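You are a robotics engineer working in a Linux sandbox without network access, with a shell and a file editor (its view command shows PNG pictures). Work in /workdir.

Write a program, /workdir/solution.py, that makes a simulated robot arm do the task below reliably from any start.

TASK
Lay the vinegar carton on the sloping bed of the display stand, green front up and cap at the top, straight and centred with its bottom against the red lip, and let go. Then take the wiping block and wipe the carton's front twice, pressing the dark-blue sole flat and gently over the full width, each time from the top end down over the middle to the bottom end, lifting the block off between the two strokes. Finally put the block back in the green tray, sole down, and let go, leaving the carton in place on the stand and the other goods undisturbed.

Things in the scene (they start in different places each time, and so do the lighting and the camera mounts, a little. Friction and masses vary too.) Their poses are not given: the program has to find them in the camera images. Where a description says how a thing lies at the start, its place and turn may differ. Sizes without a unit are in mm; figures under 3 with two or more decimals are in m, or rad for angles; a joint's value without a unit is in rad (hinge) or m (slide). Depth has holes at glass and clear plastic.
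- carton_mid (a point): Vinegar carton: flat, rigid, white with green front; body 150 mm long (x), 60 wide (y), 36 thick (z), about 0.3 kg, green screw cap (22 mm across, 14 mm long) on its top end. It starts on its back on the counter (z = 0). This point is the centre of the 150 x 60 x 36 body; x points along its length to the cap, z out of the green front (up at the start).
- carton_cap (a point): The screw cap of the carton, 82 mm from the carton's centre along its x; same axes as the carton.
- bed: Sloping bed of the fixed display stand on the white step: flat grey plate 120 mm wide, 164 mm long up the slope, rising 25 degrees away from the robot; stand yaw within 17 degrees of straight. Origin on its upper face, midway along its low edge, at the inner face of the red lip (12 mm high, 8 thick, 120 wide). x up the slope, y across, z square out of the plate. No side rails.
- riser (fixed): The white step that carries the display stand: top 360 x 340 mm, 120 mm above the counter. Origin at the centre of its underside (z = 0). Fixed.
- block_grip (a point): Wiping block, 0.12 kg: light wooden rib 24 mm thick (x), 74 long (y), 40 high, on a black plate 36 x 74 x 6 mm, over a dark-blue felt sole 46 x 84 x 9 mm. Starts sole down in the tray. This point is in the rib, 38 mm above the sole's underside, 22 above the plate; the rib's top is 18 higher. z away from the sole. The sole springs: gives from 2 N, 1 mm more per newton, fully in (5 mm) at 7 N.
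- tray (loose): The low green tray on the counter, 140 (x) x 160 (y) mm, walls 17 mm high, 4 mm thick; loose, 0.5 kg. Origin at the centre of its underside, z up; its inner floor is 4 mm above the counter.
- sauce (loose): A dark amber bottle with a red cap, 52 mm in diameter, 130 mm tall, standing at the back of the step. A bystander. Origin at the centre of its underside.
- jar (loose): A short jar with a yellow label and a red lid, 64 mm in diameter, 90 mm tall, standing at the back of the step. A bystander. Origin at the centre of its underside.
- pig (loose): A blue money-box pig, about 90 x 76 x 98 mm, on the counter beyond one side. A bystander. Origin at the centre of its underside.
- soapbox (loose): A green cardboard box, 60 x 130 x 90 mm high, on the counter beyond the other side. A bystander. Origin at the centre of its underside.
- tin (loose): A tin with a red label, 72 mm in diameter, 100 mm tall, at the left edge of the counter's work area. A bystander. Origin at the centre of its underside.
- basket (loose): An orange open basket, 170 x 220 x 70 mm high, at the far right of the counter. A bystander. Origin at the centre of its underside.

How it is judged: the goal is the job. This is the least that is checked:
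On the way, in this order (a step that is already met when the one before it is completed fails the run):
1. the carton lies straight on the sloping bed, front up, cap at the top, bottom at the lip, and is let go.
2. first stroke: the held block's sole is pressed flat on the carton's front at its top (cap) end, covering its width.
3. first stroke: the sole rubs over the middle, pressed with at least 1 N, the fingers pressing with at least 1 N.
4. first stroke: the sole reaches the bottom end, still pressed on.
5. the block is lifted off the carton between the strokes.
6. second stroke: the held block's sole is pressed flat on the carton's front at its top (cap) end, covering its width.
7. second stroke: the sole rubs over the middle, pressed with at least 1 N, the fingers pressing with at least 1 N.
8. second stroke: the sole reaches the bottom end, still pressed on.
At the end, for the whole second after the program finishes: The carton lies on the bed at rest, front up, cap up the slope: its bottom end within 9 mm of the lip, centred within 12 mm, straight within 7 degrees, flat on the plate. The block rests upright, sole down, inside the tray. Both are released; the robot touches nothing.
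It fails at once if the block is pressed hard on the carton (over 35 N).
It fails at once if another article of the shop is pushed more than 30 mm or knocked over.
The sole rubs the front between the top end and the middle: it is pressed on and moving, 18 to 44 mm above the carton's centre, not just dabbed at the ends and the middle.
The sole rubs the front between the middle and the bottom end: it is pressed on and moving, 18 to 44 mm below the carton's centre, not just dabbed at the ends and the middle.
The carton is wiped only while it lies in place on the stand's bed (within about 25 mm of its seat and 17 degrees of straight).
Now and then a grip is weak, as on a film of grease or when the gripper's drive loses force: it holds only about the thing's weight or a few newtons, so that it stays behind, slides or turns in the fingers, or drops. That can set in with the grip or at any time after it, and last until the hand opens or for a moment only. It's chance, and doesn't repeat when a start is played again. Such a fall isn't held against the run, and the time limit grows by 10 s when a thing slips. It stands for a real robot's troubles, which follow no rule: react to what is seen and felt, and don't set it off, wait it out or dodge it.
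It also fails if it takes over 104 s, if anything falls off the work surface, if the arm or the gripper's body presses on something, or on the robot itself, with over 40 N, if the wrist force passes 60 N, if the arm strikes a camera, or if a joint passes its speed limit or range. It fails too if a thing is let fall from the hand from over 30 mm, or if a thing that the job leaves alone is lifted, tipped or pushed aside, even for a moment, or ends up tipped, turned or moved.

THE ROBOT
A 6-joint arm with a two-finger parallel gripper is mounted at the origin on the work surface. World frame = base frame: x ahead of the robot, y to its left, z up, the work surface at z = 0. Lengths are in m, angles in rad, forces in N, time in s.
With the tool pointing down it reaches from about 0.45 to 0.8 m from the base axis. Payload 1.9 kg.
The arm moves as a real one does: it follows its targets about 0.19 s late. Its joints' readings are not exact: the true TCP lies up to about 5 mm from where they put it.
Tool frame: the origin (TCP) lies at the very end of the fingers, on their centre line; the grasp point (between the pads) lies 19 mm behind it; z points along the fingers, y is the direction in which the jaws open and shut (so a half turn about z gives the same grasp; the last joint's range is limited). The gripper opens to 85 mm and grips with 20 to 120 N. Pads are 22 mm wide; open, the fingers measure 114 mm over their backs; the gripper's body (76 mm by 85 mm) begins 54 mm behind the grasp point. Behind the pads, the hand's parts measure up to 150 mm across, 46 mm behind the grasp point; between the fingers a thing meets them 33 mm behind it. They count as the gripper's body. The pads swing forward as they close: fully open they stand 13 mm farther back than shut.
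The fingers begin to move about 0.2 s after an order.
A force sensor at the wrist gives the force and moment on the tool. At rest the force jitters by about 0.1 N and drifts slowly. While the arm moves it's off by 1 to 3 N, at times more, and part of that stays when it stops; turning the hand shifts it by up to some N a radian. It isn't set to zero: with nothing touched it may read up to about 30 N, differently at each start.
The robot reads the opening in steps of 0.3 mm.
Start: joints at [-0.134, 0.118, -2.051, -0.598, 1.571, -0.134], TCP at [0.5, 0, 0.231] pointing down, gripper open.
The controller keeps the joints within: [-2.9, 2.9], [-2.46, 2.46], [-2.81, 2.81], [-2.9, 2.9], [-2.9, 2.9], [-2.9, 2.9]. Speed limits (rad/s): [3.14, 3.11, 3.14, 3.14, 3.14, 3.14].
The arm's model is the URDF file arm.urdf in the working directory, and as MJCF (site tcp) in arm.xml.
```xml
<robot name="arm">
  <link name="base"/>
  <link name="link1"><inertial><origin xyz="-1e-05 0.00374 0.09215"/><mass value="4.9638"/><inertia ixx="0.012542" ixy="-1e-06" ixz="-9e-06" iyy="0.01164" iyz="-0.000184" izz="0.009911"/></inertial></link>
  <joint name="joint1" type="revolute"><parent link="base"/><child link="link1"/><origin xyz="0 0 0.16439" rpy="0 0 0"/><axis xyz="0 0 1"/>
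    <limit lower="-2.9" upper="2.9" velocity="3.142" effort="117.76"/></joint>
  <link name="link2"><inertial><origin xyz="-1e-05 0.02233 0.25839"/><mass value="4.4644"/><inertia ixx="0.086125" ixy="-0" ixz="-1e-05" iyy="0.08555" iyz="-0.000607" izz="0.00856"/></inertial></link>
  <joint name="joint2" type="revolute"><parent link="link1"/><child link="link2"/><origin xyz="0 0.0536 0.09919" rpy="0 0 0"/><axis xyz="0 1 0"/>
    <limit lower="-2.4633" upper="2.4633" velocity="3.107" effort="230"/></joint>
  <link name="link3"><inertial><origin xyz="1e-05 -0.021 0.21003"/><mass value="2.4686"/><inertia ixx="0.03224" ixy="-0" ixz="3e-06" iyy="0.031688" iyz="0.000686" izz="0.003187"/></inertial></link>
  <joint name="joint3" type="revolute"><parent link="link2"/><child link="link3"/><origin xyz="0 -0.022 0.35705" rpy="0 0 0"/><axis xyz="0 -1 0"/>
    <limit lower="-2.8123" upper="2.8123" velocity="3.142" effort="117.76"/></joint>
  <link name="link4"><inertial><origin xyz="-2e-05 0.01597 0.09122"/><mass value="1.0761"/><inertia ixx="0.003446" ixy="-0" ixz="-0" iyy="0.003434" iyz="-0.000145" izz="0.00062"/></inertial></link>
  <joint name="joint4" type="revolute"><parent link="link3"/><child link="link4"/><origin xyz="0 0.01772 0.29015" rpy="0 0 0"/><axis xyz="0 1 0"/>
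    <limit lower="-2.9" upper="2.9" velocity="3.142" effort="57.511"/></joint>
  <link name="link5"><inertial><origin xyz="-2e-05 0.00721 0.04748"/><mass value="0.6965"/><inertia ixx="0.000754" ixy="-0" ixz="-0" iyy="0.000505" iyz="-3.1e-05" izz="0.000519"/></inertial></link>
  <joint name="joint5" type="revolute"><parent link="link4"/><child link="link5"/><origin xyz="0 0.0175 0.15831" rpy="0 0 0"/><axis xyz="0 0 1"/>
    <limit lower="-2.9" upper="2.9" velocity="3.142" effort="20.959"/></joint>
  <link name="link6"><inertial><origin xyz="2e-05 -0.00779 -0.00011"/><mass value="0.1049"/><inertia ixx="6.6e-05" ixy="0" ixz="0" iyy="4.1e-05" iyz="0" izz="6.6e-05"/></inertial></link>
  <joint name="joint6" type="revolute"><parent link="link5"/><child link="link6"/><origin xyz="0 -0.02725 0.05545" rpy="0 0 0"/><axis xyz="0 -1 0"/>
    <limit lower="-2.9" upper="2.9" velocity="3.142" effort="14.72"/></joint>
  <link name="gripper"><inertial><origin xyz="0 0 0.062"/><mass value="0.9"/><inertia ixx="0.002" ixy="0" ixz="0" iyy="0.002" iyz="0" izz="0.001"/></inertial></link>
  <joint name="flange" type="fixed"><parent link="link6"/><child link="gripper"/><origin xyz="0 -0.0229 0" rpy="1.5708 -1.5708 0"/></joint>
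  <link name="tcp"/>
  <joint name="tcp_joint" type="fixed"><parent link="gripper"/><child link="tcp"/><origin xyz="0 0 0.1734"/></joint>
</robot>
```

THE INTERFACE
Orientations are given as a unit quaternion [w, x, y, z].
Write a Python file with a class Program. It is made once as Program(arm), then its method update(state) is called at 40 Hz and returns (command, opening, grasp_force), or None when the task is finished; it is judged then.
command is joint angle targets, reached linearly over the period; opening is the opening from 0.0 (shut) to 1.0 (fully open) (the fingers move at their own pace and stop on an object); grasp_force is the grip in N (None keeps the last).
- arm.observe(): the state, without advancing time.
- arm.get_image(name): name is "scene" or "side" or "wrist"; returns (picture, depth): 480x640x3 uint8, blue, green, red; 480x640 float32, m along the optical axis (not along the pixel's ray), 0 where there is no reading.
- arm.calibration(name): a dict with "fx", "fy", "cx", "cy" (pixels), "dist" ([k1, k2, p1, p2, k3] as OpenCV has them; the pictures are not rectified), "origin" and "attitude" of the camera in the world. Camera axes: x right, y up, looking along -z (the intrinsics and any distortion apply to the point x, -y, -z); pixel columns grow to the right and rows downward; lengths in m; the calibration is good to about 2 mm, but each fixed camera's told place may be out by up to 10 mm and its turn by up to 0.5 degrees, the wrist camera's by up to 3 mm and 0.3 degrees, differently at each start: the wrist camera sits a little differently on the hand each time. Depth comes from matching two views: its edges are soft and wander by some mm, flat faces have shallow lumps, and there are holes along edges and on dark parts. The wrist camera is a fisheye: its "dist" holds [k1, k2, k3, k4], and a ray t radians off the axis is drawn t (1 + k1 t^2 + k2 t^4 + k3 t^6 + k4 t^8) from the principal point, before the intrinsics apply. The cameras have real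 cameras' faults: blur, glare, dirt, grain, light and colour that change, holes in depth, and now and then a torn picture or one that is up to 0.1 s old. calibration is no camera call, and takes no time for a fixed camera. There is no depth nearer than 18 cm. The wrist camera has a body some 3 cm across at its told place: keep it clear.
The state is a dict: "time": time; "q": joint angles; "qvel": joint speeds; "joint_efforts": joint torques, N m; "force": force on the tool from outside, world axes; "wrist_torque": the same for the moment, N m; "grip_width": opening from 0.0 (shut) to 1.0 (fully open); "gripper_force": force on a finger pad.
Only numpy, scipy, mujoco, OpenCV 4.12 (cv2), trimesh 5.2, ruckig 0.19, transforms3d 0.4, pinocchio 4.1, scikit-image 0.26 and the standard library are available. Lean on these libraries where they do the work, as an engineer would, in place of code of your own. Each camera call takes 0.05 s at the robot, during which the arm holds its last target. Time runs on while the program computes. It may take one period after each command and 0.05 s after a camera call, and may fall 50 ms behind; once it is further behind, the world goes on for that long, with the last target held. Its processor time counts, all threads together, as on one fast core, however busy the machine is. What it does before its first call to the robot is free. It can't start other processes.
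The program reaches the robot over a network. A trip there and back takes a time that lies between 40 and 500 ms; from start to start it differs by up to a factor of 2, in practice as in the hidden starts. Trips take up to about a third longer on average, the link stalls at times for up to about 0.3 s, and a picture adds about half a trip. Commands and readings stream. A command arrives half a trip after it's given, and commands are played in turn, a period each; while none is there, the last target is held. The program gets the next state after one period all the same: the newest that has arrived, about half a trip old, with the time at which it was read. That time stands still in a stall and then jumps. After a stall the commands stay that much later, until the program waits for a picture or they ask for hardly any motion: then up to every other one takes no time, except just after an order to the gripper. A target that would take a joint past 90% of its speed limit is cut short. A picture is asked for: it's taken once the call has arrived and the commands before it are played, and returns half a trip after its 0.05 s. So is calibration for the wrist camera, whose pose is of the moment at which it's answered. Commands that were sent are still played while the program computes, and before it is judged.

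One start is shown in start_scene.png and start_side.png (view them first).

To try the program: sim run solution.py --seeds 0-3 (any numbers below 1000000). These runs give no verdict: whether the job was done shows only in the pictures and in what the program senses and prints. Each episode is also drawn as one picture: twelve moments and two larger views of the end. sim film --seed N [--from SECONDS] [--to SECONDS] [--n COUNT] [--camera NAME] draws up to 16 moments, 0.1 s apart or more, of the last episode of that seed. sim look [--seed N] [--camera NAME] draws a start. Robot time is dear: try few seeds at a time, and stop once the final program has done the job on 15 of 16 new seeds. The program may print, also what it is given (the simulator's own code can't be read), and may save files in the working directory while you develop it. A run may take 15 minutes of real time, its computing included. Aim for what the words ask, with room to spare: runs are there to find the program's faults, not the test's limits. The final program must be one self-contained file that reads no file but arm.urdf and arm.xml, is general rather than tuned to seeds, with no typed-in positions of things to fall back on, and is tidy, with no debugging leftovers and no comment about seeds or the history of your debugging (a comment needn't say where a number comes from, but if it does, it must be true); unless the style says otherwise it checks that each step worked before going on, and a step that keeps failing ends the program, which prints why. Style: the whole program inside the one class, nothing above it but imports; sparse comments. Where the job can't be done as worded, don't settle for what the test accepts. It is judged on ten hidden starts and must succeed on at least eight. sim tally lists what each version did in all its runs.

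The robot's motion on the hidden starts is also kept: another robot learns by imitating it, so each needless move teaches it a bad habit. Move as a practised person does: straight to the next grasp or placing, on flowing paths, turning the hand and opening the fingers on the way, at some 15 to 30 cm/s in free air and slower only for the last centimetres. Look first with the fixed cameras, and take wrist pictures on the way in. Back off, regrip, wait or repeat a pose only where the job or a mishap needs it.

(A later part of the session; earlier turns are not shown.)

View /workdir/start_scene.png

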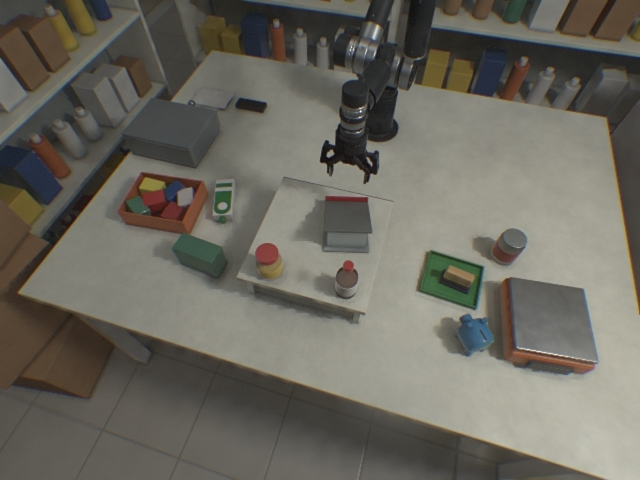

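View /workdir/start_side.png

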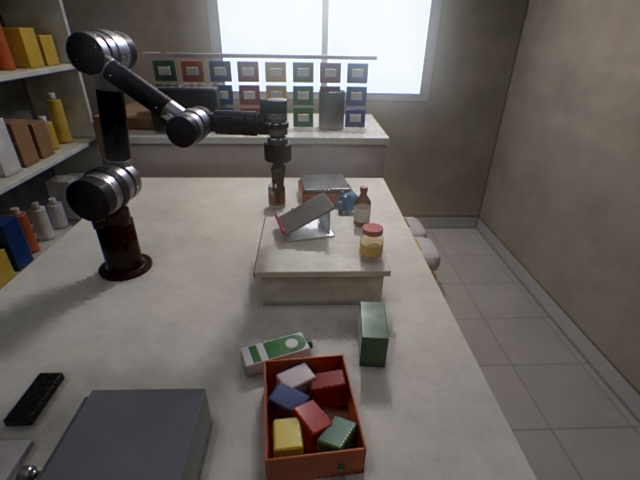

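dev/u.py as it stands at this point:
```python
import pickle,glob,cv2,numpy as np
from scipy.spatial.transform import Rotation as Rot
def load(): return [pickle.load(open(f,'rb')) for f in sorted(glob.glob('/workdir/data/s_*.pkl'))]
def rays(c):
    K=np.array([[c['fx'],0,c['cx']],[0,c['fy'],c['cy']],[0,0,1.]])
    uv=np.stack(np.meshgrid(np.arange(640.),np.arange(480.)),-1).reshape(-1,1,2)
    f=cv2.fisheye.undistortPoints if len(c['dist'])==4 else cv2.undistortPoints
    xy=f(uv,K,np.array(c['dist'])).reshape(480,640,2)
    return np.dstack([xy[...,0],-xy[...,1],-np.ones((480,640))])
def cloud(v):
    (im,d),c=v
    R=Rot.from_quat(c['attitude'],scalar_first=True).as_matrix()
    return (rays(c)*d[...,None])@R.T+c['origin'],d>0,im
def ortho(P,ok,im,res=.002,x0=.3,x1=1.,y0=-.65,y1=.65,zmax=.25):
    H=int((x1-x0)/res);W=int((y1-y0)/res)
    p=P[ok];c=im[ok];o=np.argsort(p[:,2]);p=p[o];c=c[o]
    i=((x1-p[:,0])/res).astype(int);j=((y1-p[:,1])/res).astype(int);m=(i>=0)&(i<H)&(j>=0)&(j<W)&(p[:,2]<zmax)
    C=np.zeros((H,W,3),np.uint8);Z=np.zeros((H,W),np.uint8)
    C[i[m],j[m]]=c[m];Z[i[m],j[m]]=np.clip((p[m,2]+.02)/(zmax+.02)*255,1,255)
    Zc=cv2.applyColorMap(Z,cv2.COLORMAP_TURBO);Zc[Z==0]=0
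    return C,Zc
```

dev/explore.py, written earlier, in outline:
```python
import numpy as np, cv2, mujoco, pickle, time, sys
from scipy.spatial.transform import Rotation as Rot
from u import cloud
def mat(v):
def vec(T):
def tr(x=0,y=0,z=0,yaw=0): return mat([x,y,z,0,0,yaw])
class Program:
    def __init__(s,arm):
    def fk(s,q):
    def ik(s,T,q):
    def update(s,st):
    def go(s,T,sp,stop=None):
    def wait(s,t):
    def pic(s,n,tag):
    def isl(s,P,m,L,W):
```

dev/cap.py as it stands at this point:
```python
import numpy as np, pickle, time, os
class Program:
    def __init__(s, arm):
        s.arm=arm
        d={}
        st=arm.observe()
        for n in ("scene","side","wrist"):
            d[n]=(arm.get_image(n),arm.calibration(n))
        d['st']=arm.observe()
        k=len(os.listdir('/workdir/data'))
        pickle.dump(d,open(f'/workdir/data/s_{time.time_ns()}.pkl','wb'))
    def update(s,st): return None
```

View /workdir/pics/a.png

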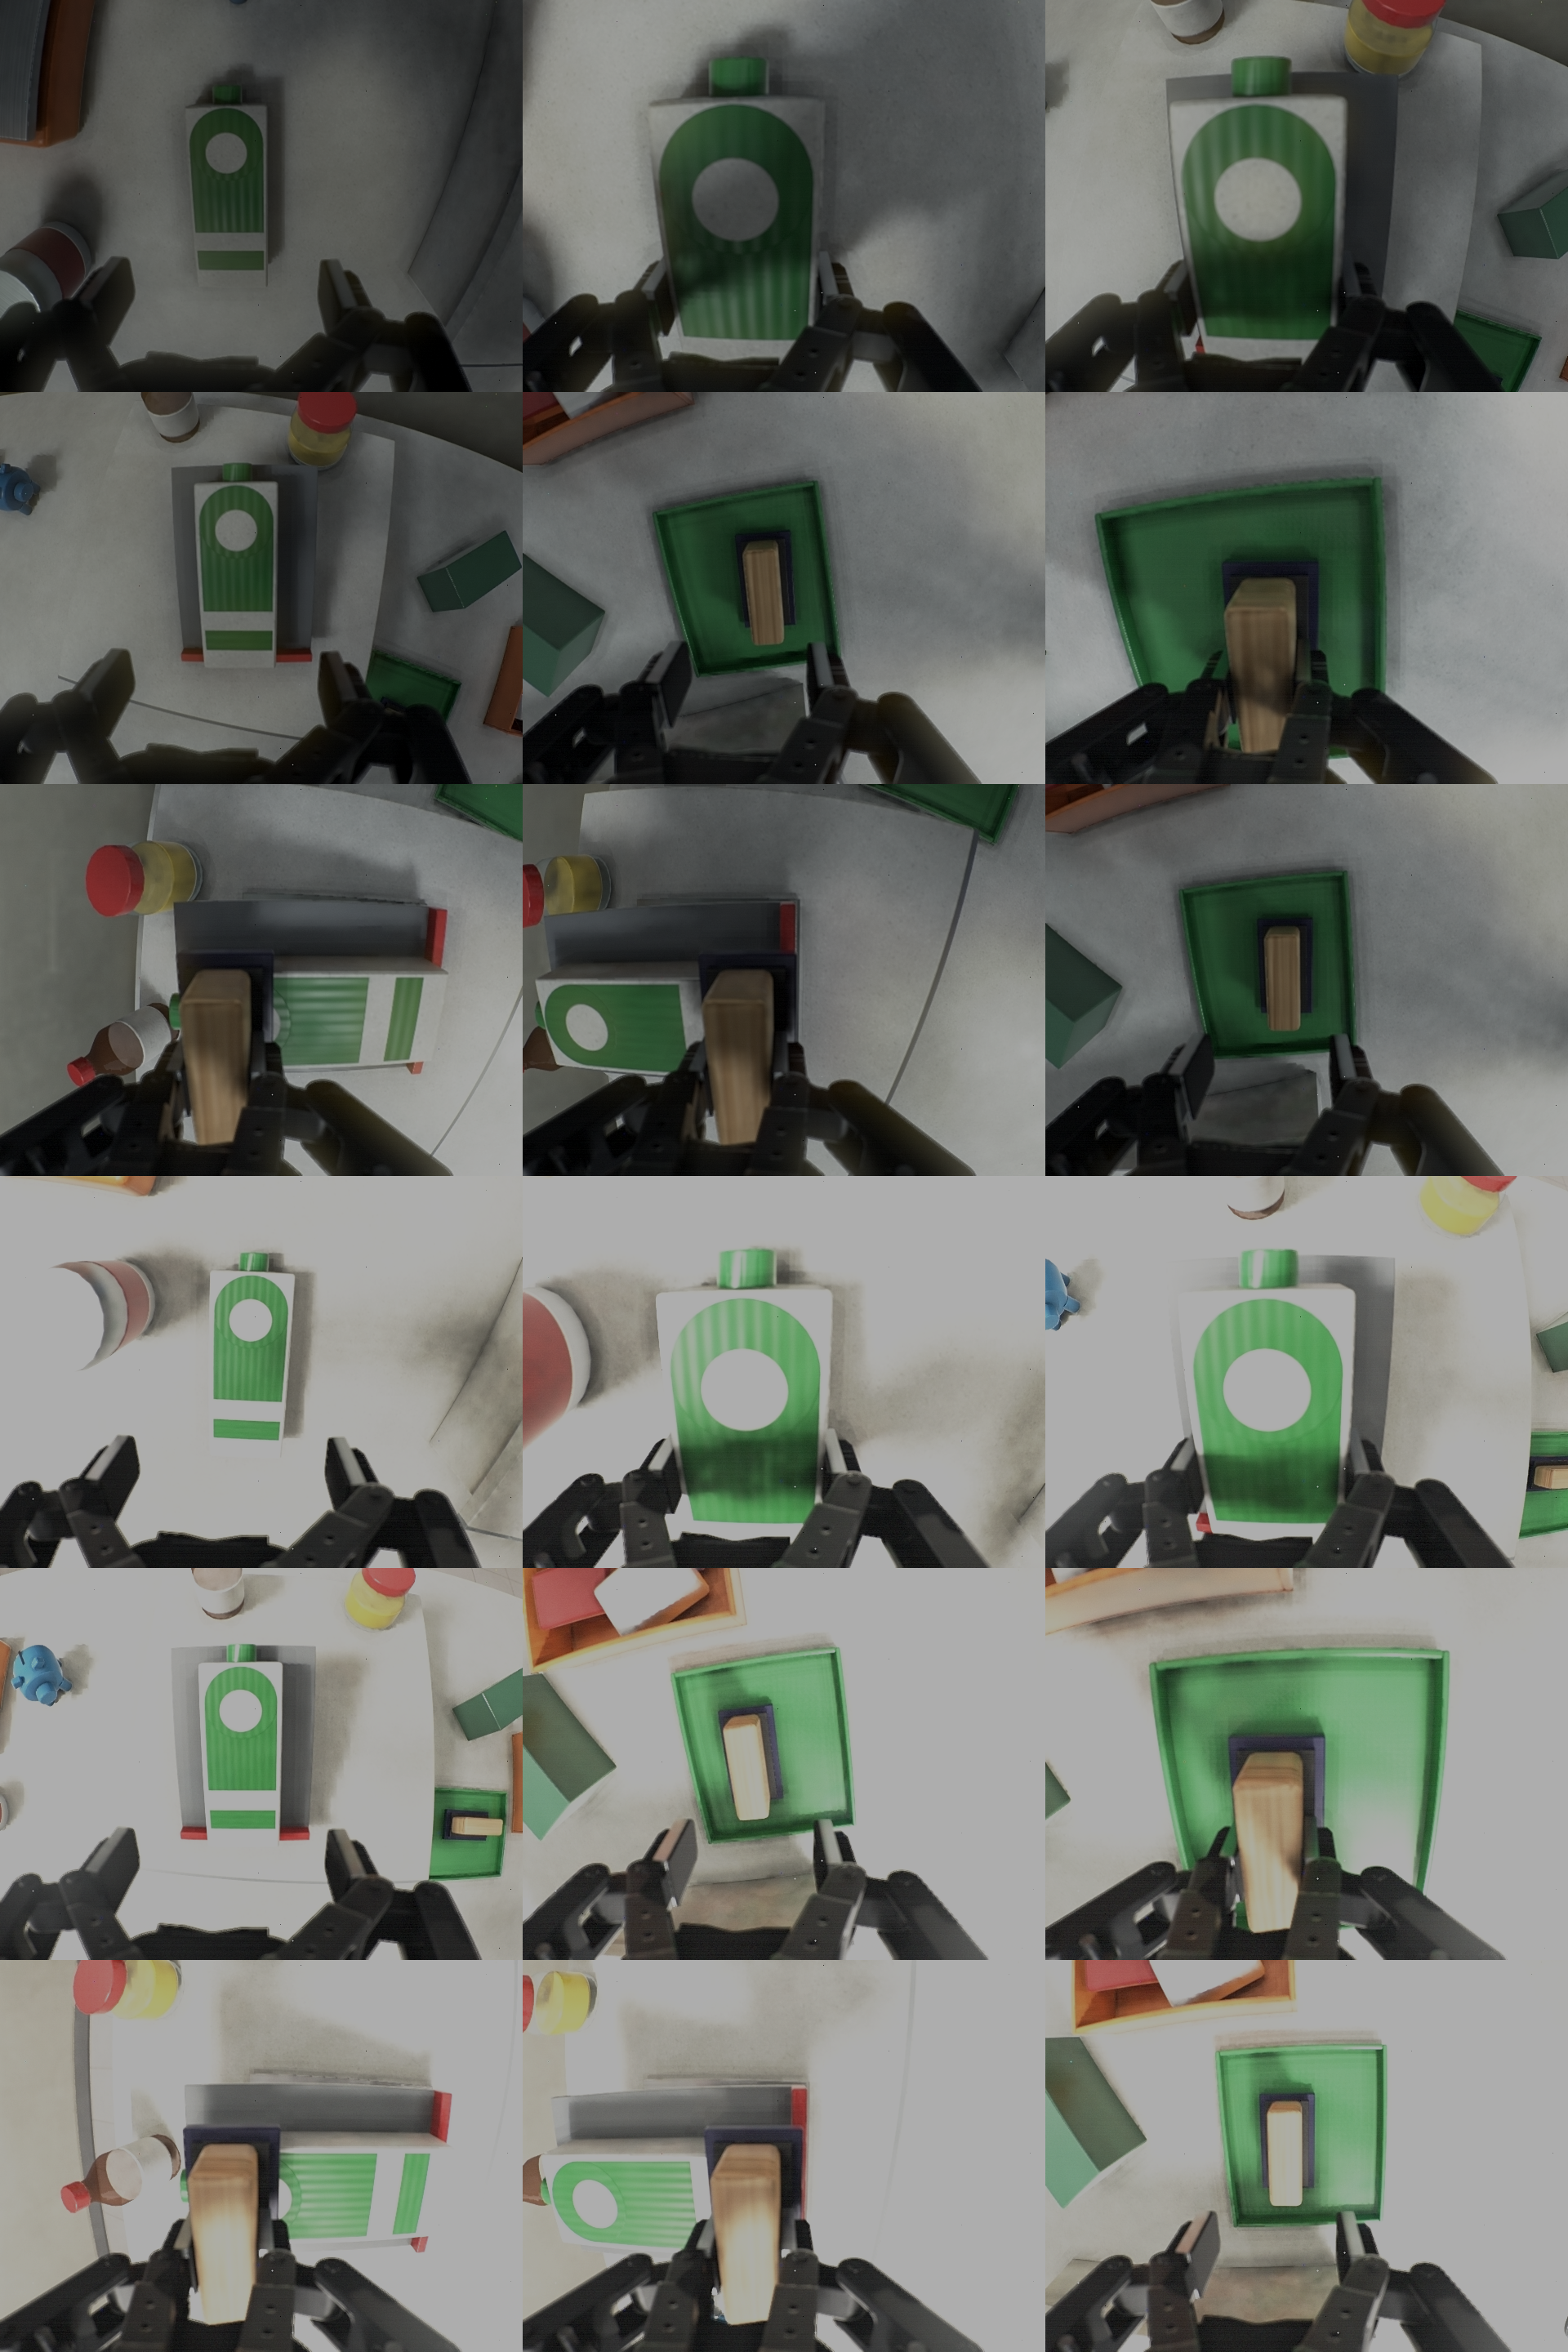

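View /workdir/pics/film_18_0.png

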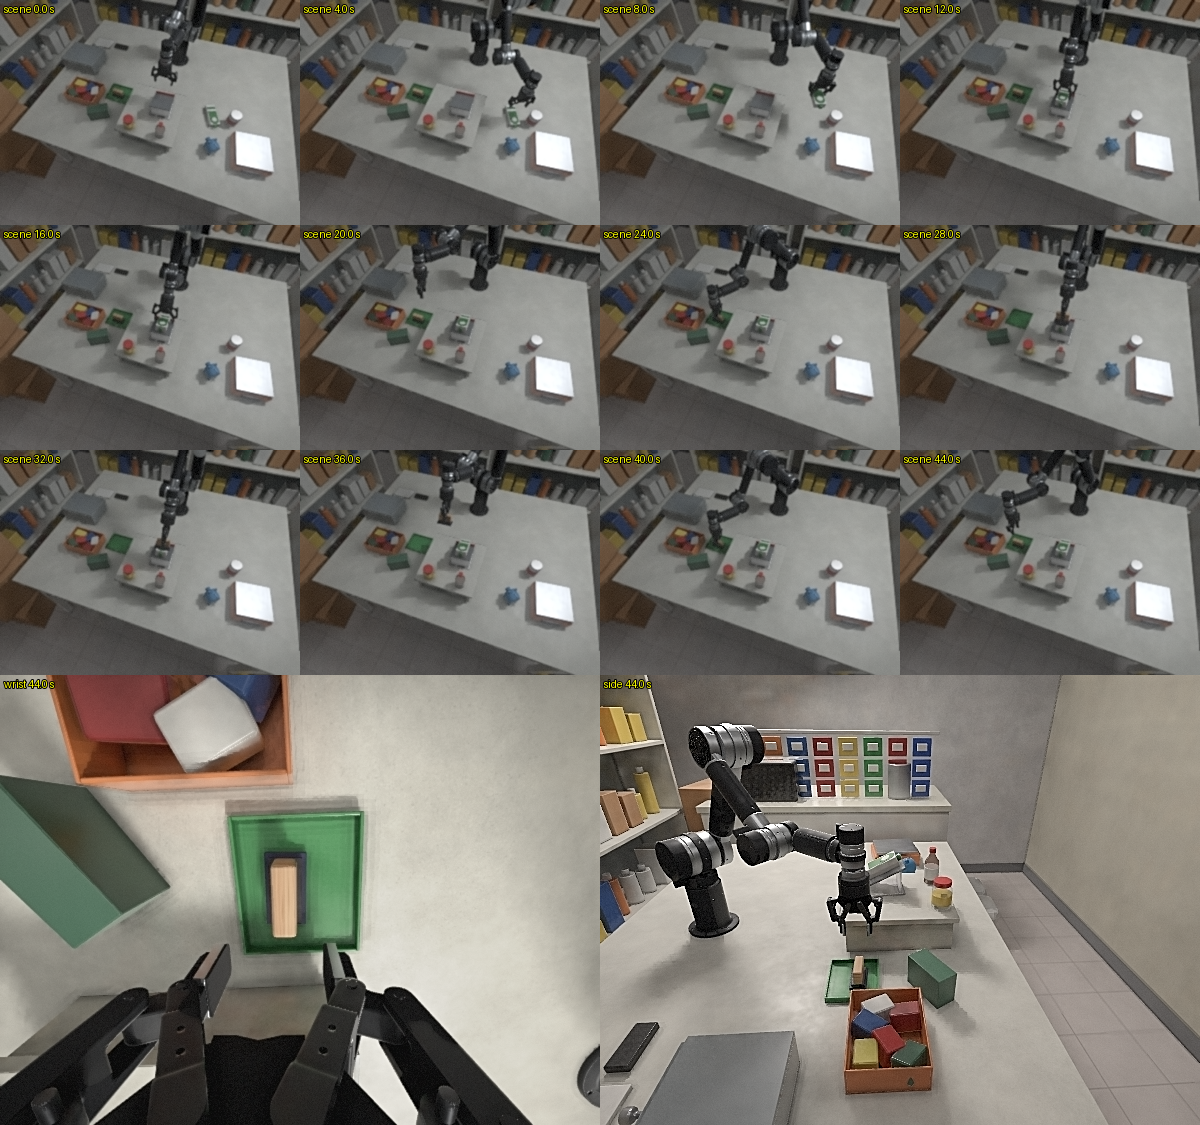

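```bash
cd /workdir/dev; cat > v5.py <<'E'
from u import *
from explore import mat,Program
fs=sorted(glob.glob('../data/e_*'))
out=[]
def proj(c,P):
    R=Rot.from_quat(c['attitude'],scalar_first=True).as_matrix();p=(P-c['origin'])@R*[1,-1,-1]
    r=np.hypot(p[...,0],p[...,1]);t=np.arctan2(r,p[...,2]);k=t*(1+c['dist'][0]*t*t)/r
    return (p[...,0]*k*c['fx']+c['cx']).astype('f4'),(p[...,1]*k*c['fy']+c['cy']).astype('f4')
for f in fs:
    log,pics=pickle.load(open(f,'rb'))
    for tag,n,v,st in pics:
        if n=='wrist' and tag in('carton','placed'):
            P,ok,im=cloud(v);i=im.astype(float);g=(i[...,1]-(i[...,0]+i[...,2])/2)/(i.sum(2)/3+10)
            m=np.zeros_like(ok);m[120:300,200:380]=1;p=P[m&ok&(g>.2)];c=p.mean(0);V=np.linalg.svd(p-c,full_matrices=False)[2];
            for _ in range(2):
                q=P[ok&(g>.15)];q=q[(abs((q-c)@V[2])<.002)&(np.linalg.norm(q-c,axis=1)<.09)];c=q.mean(0);V=np.linalg.svd(q-c,full_matrices=False)[2]
            x=V[0]*np.sign(V[0,0]);z=V[2]*np.sign(V[2,2]);y=np.cross(z,x);print(tag,z,c)
            X,Y=np.meshgrid(np.arange(100,-100,-.25)/1e3,np.arange(40,-40,-.25)/1e3,indexing='ij')
            u,w=proj(v[1],c+X[...,None]*x+Y[...,None]*y);r=cv2.remap(im,u,w,1);G=cv2.remap(g.astype('f4'),u,w,1)
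            th=np.median(G[G>.1])/2;b=G>th
            print('x edges',100-.25*np.flatnonzero(np.diff(b[:,160]*1)),'y edges',[40-.25*np.flatnonzero(np.diff(b[k]*1)) for k in (290,450)])
            zz=cv2.remap((((P-c)@z)*ok-(~ok)).astype('f4'),u,w,0);t=abs(zz)<.004
            print(' depth edges',100-.25*np.flatnonzero(t[:,[70,75,245,250]].mean(1)>.4)[[0,-1]],40-.25*np.flatnonzero(t[300:500].mean(0)>.5)[[0,-1]])
            out.append(cv2.normalize(r,None,0,255,cv2.NORM_MINMAX))
        if n=='wrist' and tag in('block','bheld1'):
            im=v[0][0];print(tag,[tuple(int(x) for x in im[r,c]) for r,c in ([(240,290),(270,285),(190,290)] if tag=='block' else [(245,265),(300,265),(400,265),(440,265),(215,265)])])
cv2.imwrite('../pics/a.png',np.hstack(out))
out=[]
for d in load():
    P,ok,im=cloud(d['scene']);m=ok&(abs(P[...,2])<.02)&(P[...,0]>.2)&(P[...,0]<.95)&(abs(P[...,1])<.6)
    n=cv2.GaussianBlur(im/np.median(im[m],0),(0,0),.8);b,g,r=n.transpose(2,0,1);L=n.mean(2)+.1
    G=(g-np.maximum(r,b))/L;W=(r-b)/L;h=(g-b)/np.maximum(r-b,.01)
    o=np.zeros_like(im);o[...,1]=np.clip(G*1000,0,255);o[...,2]=255*((W>.1)&(h>.4)&(h<.8));o[...,0]=255*(W>.6)
    out.append(cv2.resize(o[150:330,110:520],None,fx=1.55,fy=1.55,interpolation=0))
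cv2.imwrite(f'../pics/b.png',np.vstack([np.hstack(out[i:i+3]) for i in range(0,12,3)]))
E
python v5.py
```

View /workdir/pics/a.png

View /workdir/pics/b.png

```text
carton [-0.00224962 -0.00515131  0.9999842 ] [0.55885612 0.33169331 0.03934712]
x edges [ 78.25  64.25  61.5   43.75  13.   -34.   -50.75 -67.75] y edges [array([ 27.  ,  15.75, -14.75, -26.5 ]), array([ 27.  , -26.25])]
 depth edges [ 62.75 -84.  ] [ 28.75 -29.  ]
placed [-0.41975699 -0.0862014   0.90353383] [ 0.64058098 -0.04537092  0.22323331]
x edges [ 78.    65.25  62.    45.25  14.   -33.   -49.75 -67.  ] y edges [array([ 27.  ,  16.  , -14.75, -26.25]), array([ 26.75, -26.25])]
 depth edges [ 64. -84.] [ 28.75 -28.75]
block [(58, 79, 93), (51, 70, 85), (29, 44, 47)]
bheld1 [(50, 62, 72), (40, 57, 67), (90, 115, 135), (49, 65, 77), (24, 17, 17)]
carton [-0.00107518 -0.00678392  0.99997641] [0.47789226 0.34427126 0.04032289]
x edges [ 77.25  65.    61.5   45.    13.5  -32.75 -50.   -66.5 ] y edges [array([ 26.25,  16.  , -15.  , -26.  ]), array([ 26.25, -26.25])]
 depth edges [ 63.5  -82.25] [ 28.5 -28.5]
placed [-0.42648342 -0.03370229  0.90386727] [0.56670906 0.02162531 0.22441593]
x edges [ 76.    65.25  61.25  45.25  13.75 -32.25 -50.   -66.25] y edges [array([ 26.25,  16.  , -15.  , -25.75]), array([ 26.25, -25.75])]
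 depth edges [ 64.25 -82.5 ] [ 28.5 -28.5]
block [(152, 171, 173), (165, 173, 173), (110, 132, 148)]
bheld1 [(76, 105, 137), (112, 143, 163), (158, 172, 173), (160, 173, 173), (53, 43, 45)]
```

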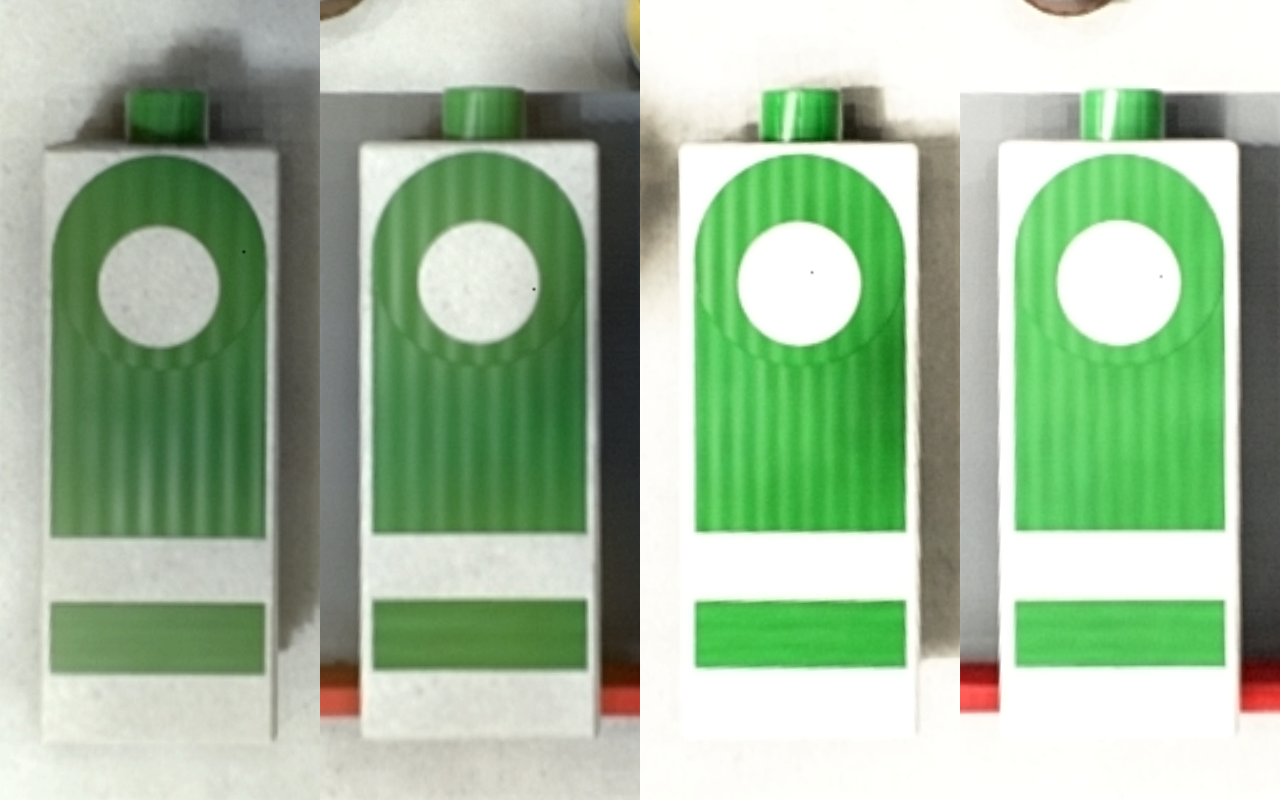

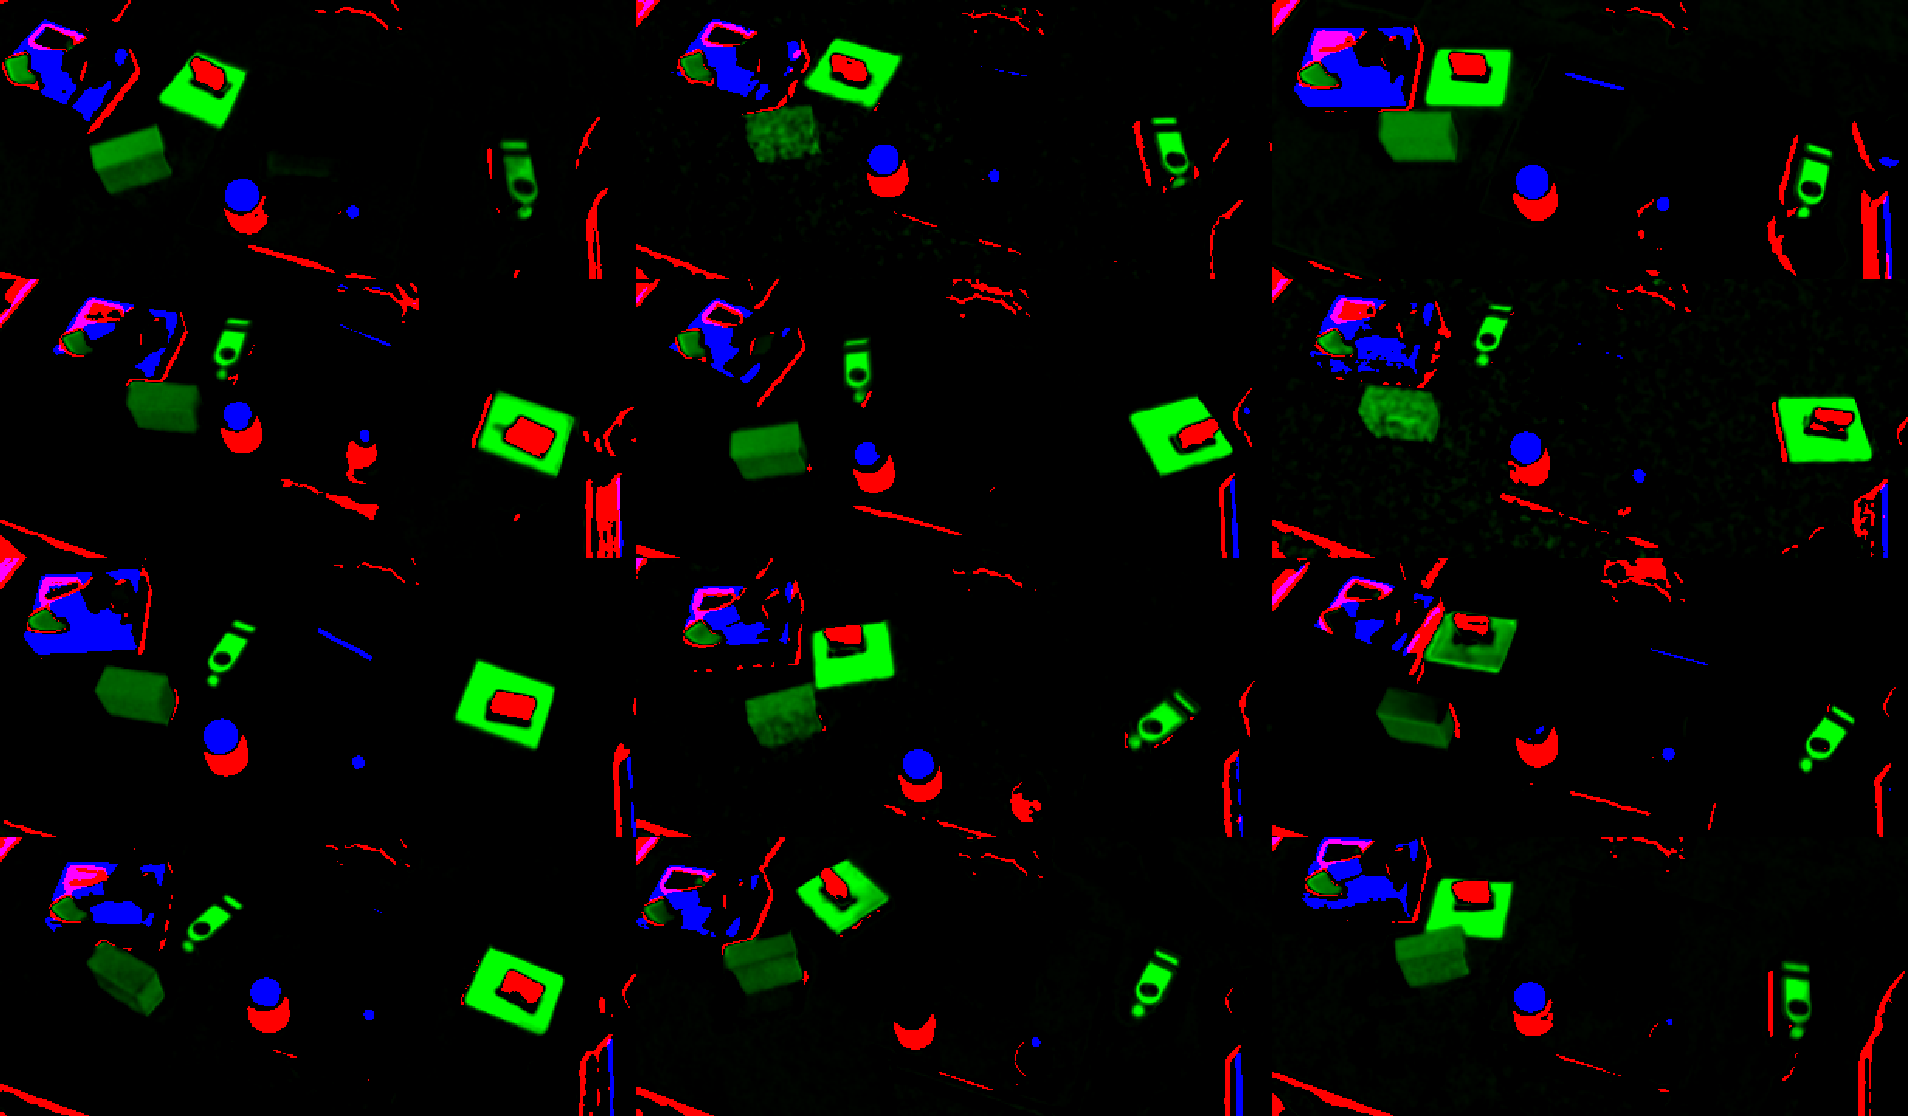

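```bash
cd /workdir; sim run dev/cap.py --seeds 12-35 | grep -c ran; cd dev; cat > v6.py <<'E'
from explore import *
from u import load
import io,contextlib
for k,d in enumerate(load()):
    P,ok,im=cloud(d['scene']);ok&=(P[...,0]>.35)&(P[...,0]<.9)&(abs(P[...,1])<.45)
    z=P[...,2]-np.median(P[ok&(P[...,2]<.025)][:,2])
    with contextlib.redirect_stdout(io.StringIO()):
        try: c,yaw,*_=Program.isl(0,P,ok&(abs(z-.036)<.008),.15,.06)
        except: continue
    m=cv2.erode((ok&(abs(z-.12)<.008)&(abs(P[...,1])<.25)).astype('u1'),np.ones((2,2)),anchor=(0,0))>0
    r=P[m&ok];x=np.percentile(r[:,0],[.5,99.5]).mean();y=np.percentile(r[:,1],[.5,99.5]).mean()
    s=np.sign(c[1]);print(k,'carton %.3f %.3f yaw %.2f riser %.3f %.3f gap %.0f front %.0f'%(*c,yaw,x,y,1e3*(abs(c[1]-y)-.17),1e3*(c[0]-x+.18)))
E
python v6.py
```

```text
24
0 carton 0.557 0.321 yaw 0.27 riser 0.682 -0.030 gap 180 front 55
1 carton 0.465 0.341 yaw 0.34 riser 0.622 -0.023 gap 195 front 22
2 carton 0.550 0.347 yaw -0.04 riser 0.675 -0.020 gap 197 front 55
3 carton 0.475 -0.300 yaw 0.13 riser 0.601 -0.048 gap 81 front 54
4 carton 0.492 -0.277 yaw 0.41 riser 0.647 -0.019 gap 88 front 25
5 carton 0.462 -0.337 yaw 0.12 riser 0.659 -0.028 gap 139 front -17
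6 carton 0.529 -0.264 yaw -0.07 riser 0.671 -0.027 gap 66 front 38
7 carton 0.522 0.346 yaw -0.66 riser 0.690 0.049 gap 126 front 13
8 carton 0.522 0.366 yaw -0.41 riser 0.636 0.014 gap 182 front 66
9 carton 0.529 -0.292 yaw -0.43 riser 0.621 -0.002 gap 120 front 88
10 carton 0.441 0.304 yaw -0.24 riser 0.625 0.040 gap 94 front -4
11 carton 0.530 0.332 yaw 0.15 riser 0.649 0.013 gap 149 front 61
12 carton 0.434 0.314 yaw 0.13 riser 0.673 0.022 gap 122 front -58
13 carton 0.483 -0.342 yaw 0.42 riser 0.598 0.028 gap 200 front 65
14 carton 0.488 0.268 yaw -0.53 riser 0.686 -0.012 gap 110 front -18
15 carton 0.475 -0.309 yaw -0.14 riser 0.671 -0.027 gap 112 front -16
16 carton 0.488 -0.333 yaw -0.33 riser 0.638 -0.048 gap 115 front 30
17 carton 0.477 0.354 yaw -0.37 riser 0.641 -0.054 gap 238 front 16
18 carton 0.475 0.335 yaw -0.31 riser 0.669 0.036 gap 129 front -14
19 carton 0.459 -0.306 yaw 0.48 riser 0.642 0.018 gap 155 front -3
20 carton 0.554 -0.359 yaw 0.25 riser 0.663 -0.057 gap 133 front 71
21 carton 0.418 -0.338 yaw -0.33 riser 0.597 0.019 gap 187 front 1
22 carton 0.556 -0.241 yaw 0.06 riser 0.658 0.020 gap 92 front 77
23 carton 0.511 0.262 yaw -0.00 riser 0.682 -0.007 gap 100 front 10
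24 carton 0.458 0.340 yaw 0.10 riser 0.686 0.034 gap 136 front -49
25 carton 0.467 -0.347 yaw 0.36 riser 0.639 -0.039 gap 138 front 8
26 carton 0.468 0.327 yaw -0.21 riser 0.681 0.020 gap 138 front -33
27 carton 0.424 0.423 yaw -0.02 riser 0.675 -0.026 gap 279 front -70
28 carton 0.498 -0.265 yaw -0.10 riser 0.631 -0.012 gap 83 front 47
29 carton 0.553 0.333 yaw 0.42 riser 0.684 -0.045 gap 208 front 49
30 carton 0.545 0.348 yaw -0.50 riser 0.677 0.048 gap 129 front 48
31 carton 0.513 0.337 yaw 0.13 riser 0.598 0.031 gap 136 front 95
32 carton 0.554 -0.287 yaw -0.03 riser 0.684 -0.019 gap 98 front 50
33 carton 0.527 -0.324 yaw -0.34 riser 0.661 0.024 gap 178 front 46
34 carton 0.490 -0.322 yaw 0.63 riser 0.623 -0.012 gap 140 front 48
35 carton 0.521 0.323 yaw 0.33 riser 0.646 0.029 gap 124 front 55
```

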